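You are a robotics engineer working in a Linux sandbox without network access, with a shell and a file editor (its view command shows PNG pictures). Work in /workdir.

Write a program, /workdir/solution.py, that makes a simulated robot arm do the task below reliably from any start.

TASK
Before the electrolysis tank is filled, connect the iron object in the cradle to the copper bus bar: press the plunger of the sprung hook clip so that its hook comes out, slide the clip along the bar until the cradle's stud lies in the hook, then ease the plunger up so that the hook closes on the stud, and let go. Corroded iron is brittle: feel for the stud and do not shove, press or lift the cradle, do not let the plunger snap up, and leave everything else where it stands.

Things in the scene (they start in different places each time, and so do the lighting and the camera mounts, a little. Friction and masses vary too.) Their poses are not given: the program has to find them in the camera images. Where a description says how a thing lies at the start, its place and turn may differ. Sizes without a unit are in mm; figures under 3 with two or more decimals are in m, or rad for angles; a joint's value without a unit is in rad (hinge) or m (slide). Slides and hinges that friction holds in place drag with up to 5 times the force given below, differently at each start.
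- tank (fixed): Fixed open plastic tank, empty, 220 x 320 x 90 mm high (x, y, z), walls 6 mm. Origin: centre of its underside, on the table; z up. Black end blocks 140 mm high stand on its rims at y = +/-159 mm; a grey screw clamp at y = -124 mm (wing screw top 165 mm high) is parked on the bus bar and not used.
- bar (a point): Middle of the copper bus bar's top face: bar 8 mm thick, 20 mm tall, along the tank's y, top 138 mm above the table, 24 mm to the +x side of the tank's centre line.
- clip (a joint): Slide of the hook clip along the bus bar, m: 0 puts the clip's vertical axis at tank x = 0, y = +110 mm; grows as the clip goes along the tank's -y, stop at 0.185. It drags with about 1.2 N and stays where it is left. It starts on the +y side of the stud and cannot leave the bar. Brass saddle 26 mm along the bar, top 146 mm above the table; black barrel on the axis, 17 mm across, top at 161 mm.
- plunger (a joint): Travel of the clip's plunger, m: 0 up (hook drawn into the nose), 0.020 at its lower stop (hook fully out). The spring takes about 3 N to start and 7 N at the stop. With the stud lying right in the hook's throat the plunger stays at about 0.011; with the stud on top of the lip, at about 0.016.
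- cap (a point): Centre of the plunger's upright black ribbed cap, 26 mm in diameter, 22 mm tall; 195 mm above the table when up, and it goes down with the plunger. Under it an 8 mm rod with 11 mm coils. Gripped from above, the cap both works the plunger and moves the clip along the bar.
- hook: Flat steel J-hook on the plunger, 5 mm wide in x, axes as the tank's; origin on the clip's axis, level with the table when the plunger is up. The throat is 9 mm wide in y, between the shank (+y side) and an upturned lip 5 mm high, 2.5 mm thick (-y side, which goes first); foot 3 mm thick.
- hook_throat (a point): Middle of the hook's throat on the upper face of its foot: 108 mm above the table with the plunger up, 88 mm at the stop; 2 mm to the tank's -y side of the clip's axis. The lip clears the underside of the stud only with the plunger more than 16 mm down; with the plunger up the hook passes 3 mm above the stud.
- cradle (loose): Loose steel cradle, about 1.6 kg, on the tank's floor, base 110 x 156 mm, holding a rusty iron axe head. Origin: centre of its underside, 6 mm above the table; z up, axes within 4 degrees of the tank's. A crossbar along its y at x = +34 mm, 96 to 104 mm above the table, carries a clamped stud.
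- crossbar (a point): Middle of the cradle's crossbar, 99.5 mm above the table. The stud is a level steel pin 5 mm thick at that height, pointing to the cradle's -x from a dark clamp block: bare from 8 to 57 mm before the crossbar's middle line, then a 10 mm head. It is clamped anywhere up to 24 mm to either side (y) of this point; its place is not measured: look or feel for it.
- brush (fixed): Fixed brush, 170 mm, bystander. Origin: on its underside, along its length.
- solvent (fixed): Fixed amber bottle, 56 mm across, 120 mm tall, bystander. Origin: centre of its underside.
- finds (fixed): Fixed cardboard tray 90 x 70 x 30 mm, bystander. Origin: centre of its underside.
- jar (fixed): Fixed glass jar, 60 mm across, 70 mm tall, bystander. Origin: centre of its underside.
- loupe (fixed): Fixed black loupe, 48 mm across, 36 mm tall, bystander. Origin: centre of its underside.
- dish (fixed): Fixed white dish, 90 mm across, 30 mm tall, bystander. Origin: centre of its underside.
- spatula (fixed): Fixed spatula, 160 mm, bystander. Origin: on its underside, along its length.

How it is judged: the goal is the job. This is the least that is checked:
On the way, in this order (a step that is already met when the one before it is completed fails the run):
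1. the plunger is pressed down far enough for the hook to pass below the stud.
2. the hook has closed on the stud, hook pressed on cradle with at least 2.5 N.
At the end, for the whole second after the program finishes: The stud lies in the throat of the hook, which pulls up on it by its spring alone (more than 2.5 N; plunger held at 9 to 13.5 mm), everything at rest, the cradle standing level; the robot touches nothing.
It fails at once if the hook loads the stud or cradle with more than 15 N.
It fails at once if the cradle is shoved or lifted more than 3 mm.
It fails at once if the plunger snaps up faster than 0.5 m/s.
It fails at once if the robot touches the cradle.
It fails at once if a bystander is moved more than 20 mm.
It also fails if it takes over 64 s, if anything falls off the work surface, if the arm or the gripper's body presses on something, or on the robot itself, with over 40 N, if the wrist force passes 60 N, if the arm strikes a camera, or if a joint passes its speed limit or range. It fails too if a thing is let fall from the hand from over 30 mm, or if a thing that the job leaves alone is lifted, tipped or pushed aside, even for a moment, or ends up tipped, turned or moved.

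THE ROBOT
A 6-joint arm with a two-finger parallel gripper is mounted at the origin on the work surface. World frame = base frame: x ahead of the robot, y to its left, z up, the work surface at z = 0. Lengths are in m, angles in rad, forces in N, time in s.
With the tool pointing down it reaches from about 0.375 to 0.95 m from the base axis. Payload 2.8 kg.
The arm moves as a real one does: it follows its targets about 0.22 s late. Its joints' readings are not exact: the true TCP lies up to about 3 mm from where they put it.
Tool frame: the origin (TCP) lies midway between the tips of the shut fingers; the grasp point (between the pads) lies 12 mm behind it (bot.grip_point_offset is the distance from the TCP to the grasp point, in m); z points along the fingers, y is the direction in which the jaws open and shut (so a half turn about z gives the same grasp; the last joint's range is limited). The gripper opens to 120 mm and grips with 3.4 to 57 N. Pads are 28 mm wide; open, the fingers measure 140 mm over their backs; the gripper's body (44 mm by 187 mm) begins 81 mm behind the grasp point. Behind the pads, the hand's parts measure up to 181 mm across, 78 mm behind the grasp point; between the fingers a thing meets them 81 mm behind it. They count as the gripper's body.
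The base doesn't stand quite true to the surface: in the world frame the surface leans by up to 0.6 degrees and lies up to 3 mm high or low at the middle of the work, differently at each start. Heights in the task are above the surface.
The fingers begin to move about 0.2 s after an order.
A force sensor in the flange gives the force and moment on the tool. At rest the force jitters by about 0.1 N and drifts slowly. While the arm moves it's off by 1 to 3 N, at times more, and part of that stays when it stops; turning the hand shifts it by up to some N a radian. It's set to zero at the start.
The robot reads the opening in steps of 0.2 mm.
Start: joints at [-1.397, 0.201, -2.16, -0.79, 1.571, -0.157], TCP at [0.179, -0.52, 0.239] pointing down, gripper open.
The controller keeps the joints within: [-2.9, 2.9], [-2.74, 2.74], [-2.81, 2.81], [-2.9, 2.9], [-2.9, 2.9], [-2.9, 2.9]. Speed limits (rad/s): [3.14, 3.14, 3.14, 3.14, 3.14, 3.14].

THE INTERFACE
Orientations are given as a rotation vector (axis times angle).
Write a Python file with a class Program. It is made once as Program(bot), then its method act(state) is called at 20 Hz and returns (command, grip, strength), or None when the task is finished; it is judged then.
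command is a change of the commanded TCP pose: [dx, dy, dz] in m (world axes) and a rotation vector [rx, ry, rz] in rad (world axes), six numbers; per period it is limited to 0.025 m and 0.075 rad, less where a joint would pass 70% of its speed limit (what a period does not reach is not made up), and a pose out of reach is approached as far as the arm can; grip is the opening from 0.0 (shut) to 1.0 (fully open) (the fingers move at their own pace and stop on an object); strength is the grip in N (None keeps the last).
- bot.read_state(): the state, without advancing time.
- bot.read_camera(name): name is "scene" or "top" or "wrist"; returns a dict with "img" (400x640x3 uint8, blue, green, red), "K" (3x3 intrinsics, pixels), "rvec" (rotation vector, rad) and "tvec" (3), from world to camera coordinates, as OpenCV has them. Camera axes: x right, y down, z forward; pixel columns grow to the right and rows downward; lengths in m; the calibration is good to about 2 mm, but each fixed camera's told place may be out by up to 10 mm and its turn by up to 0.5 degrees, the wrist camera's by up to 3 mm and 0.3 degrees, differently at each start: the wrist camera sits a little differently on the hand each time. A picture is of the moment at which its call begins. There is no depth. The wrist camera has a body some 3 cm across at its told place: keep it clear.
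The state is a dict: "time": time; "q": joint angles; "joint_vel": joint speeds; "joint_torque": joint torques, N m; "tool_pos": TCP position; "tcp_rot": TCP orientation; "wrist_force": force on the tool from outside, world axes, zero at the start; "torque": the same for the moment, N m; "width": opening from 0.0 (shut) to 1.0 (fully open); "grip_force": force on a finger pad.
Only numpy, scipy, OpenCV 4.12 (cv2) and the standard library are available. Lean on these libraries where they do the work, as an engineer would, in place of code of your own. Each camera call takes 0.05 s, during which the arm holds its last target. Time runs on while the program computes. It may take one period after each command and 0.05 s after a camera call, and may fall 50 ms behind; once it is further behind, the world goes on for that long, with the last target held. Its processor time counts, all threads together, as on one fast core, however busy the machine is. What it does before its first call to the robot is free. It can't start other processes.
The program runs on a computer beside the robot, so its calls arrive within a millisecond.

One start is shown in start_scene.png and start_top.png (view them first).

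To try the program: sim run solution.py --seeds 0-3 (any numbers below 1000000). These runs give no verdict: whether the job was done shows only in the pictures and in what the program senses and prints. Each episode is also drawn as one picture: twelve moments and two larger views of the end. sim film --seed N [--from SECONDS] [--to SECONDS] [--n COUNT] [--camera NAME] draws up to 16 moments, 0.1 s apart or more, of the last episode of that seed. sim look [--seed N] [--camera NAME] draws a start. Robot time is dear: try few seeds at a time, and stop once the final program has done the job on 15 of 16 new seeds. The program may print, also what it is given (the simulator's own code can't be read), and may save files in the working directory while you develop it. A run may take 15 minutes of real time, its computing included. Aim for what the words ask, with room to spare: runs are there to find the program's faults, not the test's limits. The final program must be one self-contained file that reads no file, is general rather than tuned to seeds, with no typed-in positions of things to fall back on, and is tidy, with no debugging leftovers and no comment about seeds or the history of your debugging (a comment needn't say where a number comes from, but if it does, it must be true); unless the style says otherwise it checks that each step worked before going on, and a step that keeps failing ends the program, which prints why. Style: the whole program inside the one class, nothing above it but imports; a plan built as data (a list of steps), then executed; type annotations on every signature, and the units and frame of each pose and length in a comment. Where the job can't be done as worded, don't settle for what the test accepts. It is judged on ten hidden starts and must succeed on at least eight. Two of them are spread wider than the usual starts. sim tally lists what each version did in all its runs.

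View /workdir/start_scene.png

View /workdir/start_top.png

```bash
cd /workdir; ls -la; sim --help; sim run --help; sim look --help; sim film --help; nproc; python3 -c "import cv2,scipy;print(cv2.__version__,scipy.__version__)"
```

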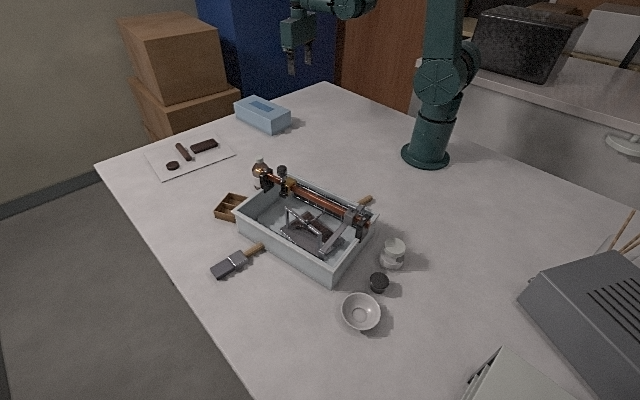

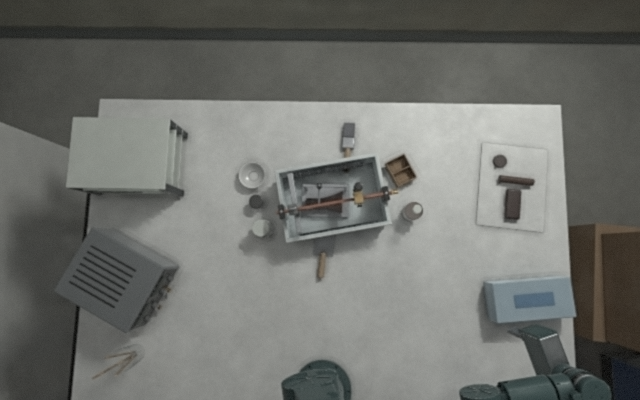

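```text
total 672
drwxr-xr-x  3 agent agent   4096 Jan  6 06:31 .
drwxr-xr-x 23 root  root    4096 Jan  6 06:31 ..
drwxr-xr-x  2 agent agent   4096 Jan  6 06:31 pics
-rw-r--r--  1 agent agent 374361 Jan  1  1970 start_scene.png
-rw-r--r--  1 agent agent 297900 Jan  1  1970 start_top.png
usage: sim [-h] {run,look,film,tally} ...

positional arguments:
  {run,look,film,tally}

options:
  -h, --help            show this help message and exit
usage: sim run [-h] [--seeds SEEDS] [--film] program

positional arguments:
  program

options:
  -h, --help     show this help message and exit
  --seeds SEEDS
  --film
usage: sim look [-h] [--seed SEED] [--camera CAMERA]

options:
  -h, --help       show this help message and exit
  --seed SEED
  --camera CAMERA
usage: sim film [-h] [--seed SEED] [--from START] [--to STOP] [--n N]
                [--camera CAMERA]

options:
  -h, --help       show this help message and exit
  --seed SEED
  --from START
  --to STOP
  --n N
  --camera CAMERA
4
4.12.0 1.16.1
```

```bash
cd /workdir; for s in 0 1 2 3 4 5; do sim look --seed $s --camera top; done; sim look --seed 0 --camera wrist; sim look --seed 0; ls pics; sim tally
```

```text
picture: /workdir/pics/look_1.png
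picture: /workdir/pics/look_2.png
picture: /workdir/pics/look_3.png
picture: /workdir/pics/look_4.png
picture: /workdir/pics/look_5.png
picture: /workdir/pics/look_6.png
picture: /workdir/pics/look_7.png
picture: /workdir/pics/look_8.png
look_1.png
look_2.png
look_3.png
look_4.png
look_5.png
look_6.png
look_7.png
look_8.png
no runs yet
```

```bash
cd /workdir; python3 -c "
import cv2,numpy as np
ims=[cv2.imread(f'pics/look_{i}.png') for i in range(1,9)]
print([i.shape for i in ims])
ims=[cv2.resize(i,(640,400)) for i in ims]
cv2.imwrite('m.png',np.vstack([np.hstack(ims[i:i+2]) for i in range(0,8,2)]))"
```

View /workdir/m.png

```text
[(400, 640, 3), (400, 640, 3), (400, 640, 3), (400, 640, 3), (400, 640, 3), (400, 640, 3), (400, 640, 3), (400, 640, 3)]
```

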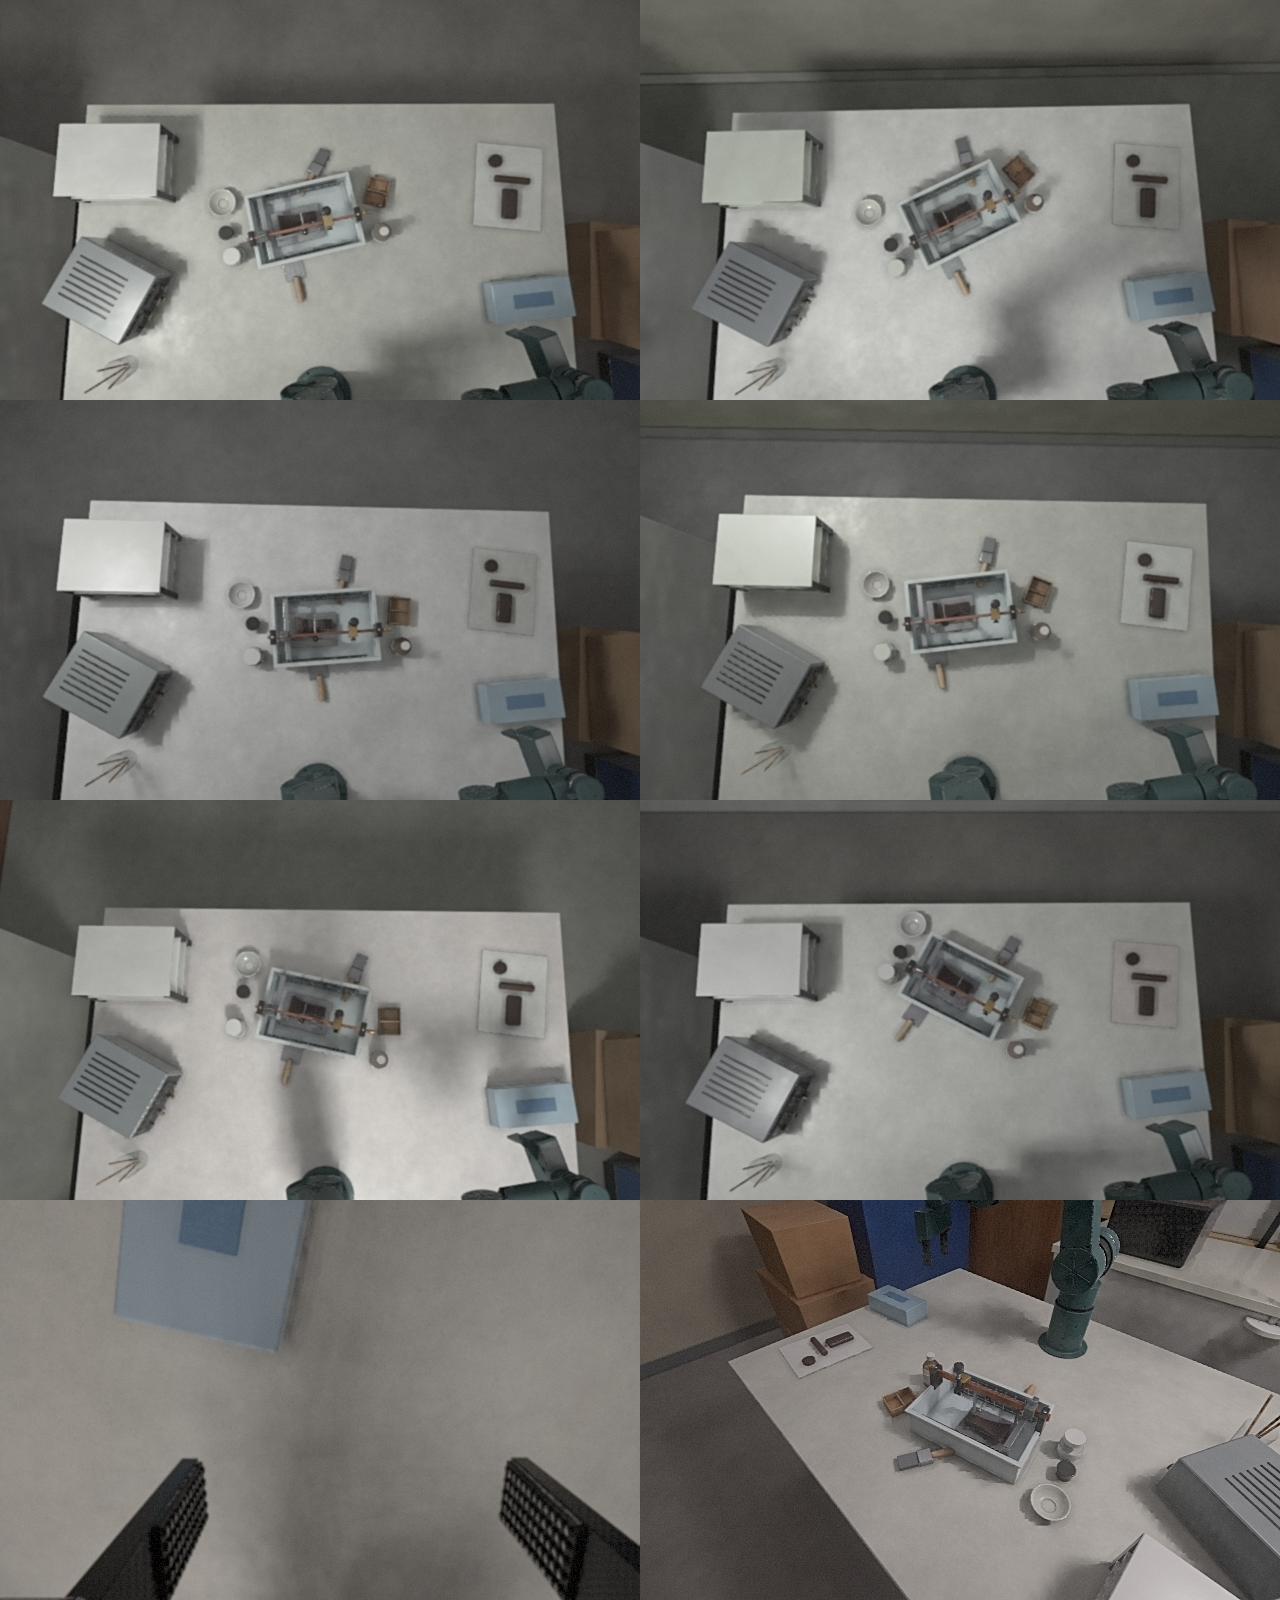

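```bash
cd /workdir; python3 -c "
import cv2,numpy as np
a=cv2.imread('start_top.png')[120:280,220:460];b=cv2.imread('start_scene.png')[150:310,190:430]
c=cv2.imread('pics/look_1.png')[140:300,190:430];d=cv2.imread('pics/look_8.png')[140:300,220:460]
cv2.imwrite('m.png',cv2.resize(np.vstack([np.hstack([a,b]),np.hstack([c,d])]),None,fx=3.5,fy=3.5,interpolation=cv2.INTER_CUBIC))"
mkdir -p d; cat > e0.py <<'E'
import numpy as np, pickle, time
from scipy.spatial.transform import Rotation as R
class Program:
    def __init__(s,bot):
        s.bot=bot
        st=bot.read_state(); print(st, bot.grip_point_offset)
        o={}
        for n in ['top','scene','wrist']:
            c=bot.read_camera(n); o[n]=c
            Rc=R.from_rotvec(np.ravel(c['rvec'])).as_matrix(); p=-Rc.T@np.ravel(c['tvec'])
            print(n,c['K'],p,Rc.T, c.keys())
        Rt=R.from_rotvec(st['tcp_rot']).as_matrix()
        print(Rt, Rt.T@(p-st['tool_pos']), Rt.T@Rc.T)
        pickle.dump(o,open('d/e0.pkl','wb'))
    def act(s,st): return None
E
sim run e0.py --seeds 0
```

View /workdir/m.png

```text
seed 0: ran (1.45 s)
  peaks (forces smoothed over 0.04 s; joint_speed as a share of its limit): {'wrist_N': 1.11, 'joint_speed': 0.01}
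  printed:
    {'time': 0.0, 'q': array([-1.39741235,  0.20569487, -2.16713138, -0.78546363,  1.57080868,
           -0.15746393]), 'joint_vel': array([-0.00042772,  0.01355994, -0.0229274 ,  0.01596595, -0.00245905,
            0.00021349]), 'joint_torque': array([-1.38155799e-01, -2.30257263e+01,  1.51834661e+01, -3.81724348e+00,
           -6.58765164e-03,  9.04020095e-03]), 'tool_pos': array([ 0.17778083, -0.51521039,  0.23178059]), 'tcp_rot': array([-2.54741226,  1.81852157,  0.01846431]), 'wrist_force': array([0., 0., 0.]), 'torque': array([-7.57930361e-05, -1.06643223e-03,  6.45095948e-04]), 'grip_force': 0.0, 'width': 1.0009160559626915} 0.0115
    top [[385.69974455   0.         327.62296066]
     [  0.         385.69974455 203.46887285]
     [  0.           0.           1.        ]] [ 0.44752377 -0.02379123  1.26908211] [[-0.01017354 -0.9917433   0.12783478]
     [-0.99994049  0.01059353  0.00260594]
     [-0.00393864 -0.12780066 -0.99179205]] dict_keys(['img', 'K', 'rvec', 'tvec'])
    scene [[303.33922406   0.         315.32496317]
     [  0.         303.33922406 195.55052139]
     [  0.           0.           1.        ]] [0.98586952 0.38494193 0.68982587] [[-0.70105779  0.49375529 -0.51451306]
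     [ 0.71294145  0.50072947 -0.4909017 ]
     [ 0.01524655 -0.71096815 -0.70305891]] dict_keys(['img', 'K', 'rvec', 'tvec'])
    wrist [[433.54435173   0.         318.88339727]
     [  0.         433.54435173 209.86938215]
     [  0.           0.           1.        ]] [ 0.21513817 -0.58946104  0.39310918] [[-0.94590661 -0.3104959  -0.0940903 ]
     [-0.32443032  0.90310538  0.28132833]
     [-0.00237784  0.29663608 -0.95498764]] dict_keys(['img', 'K', 'rvec', 'tvec'])
    [[ 0.3248217  -0.94577099 -0.00284566]
     [-0.94563379 -0.32482368  0.0163193 ]
     [-0.01635866 -0.00260991 -0.99986278]] [ 0.07970929 -0.01163417 -0.16262448] [[-4.19812777e-04 -9.59715338e-01 -2.80973831e-01]
     [ 9.99999887e-01 -4.66184944e-04  9.82017138e-05]
     [-2.25231460e-04 -2.80973758e-01  9.59715425e-01]]
1 run
```

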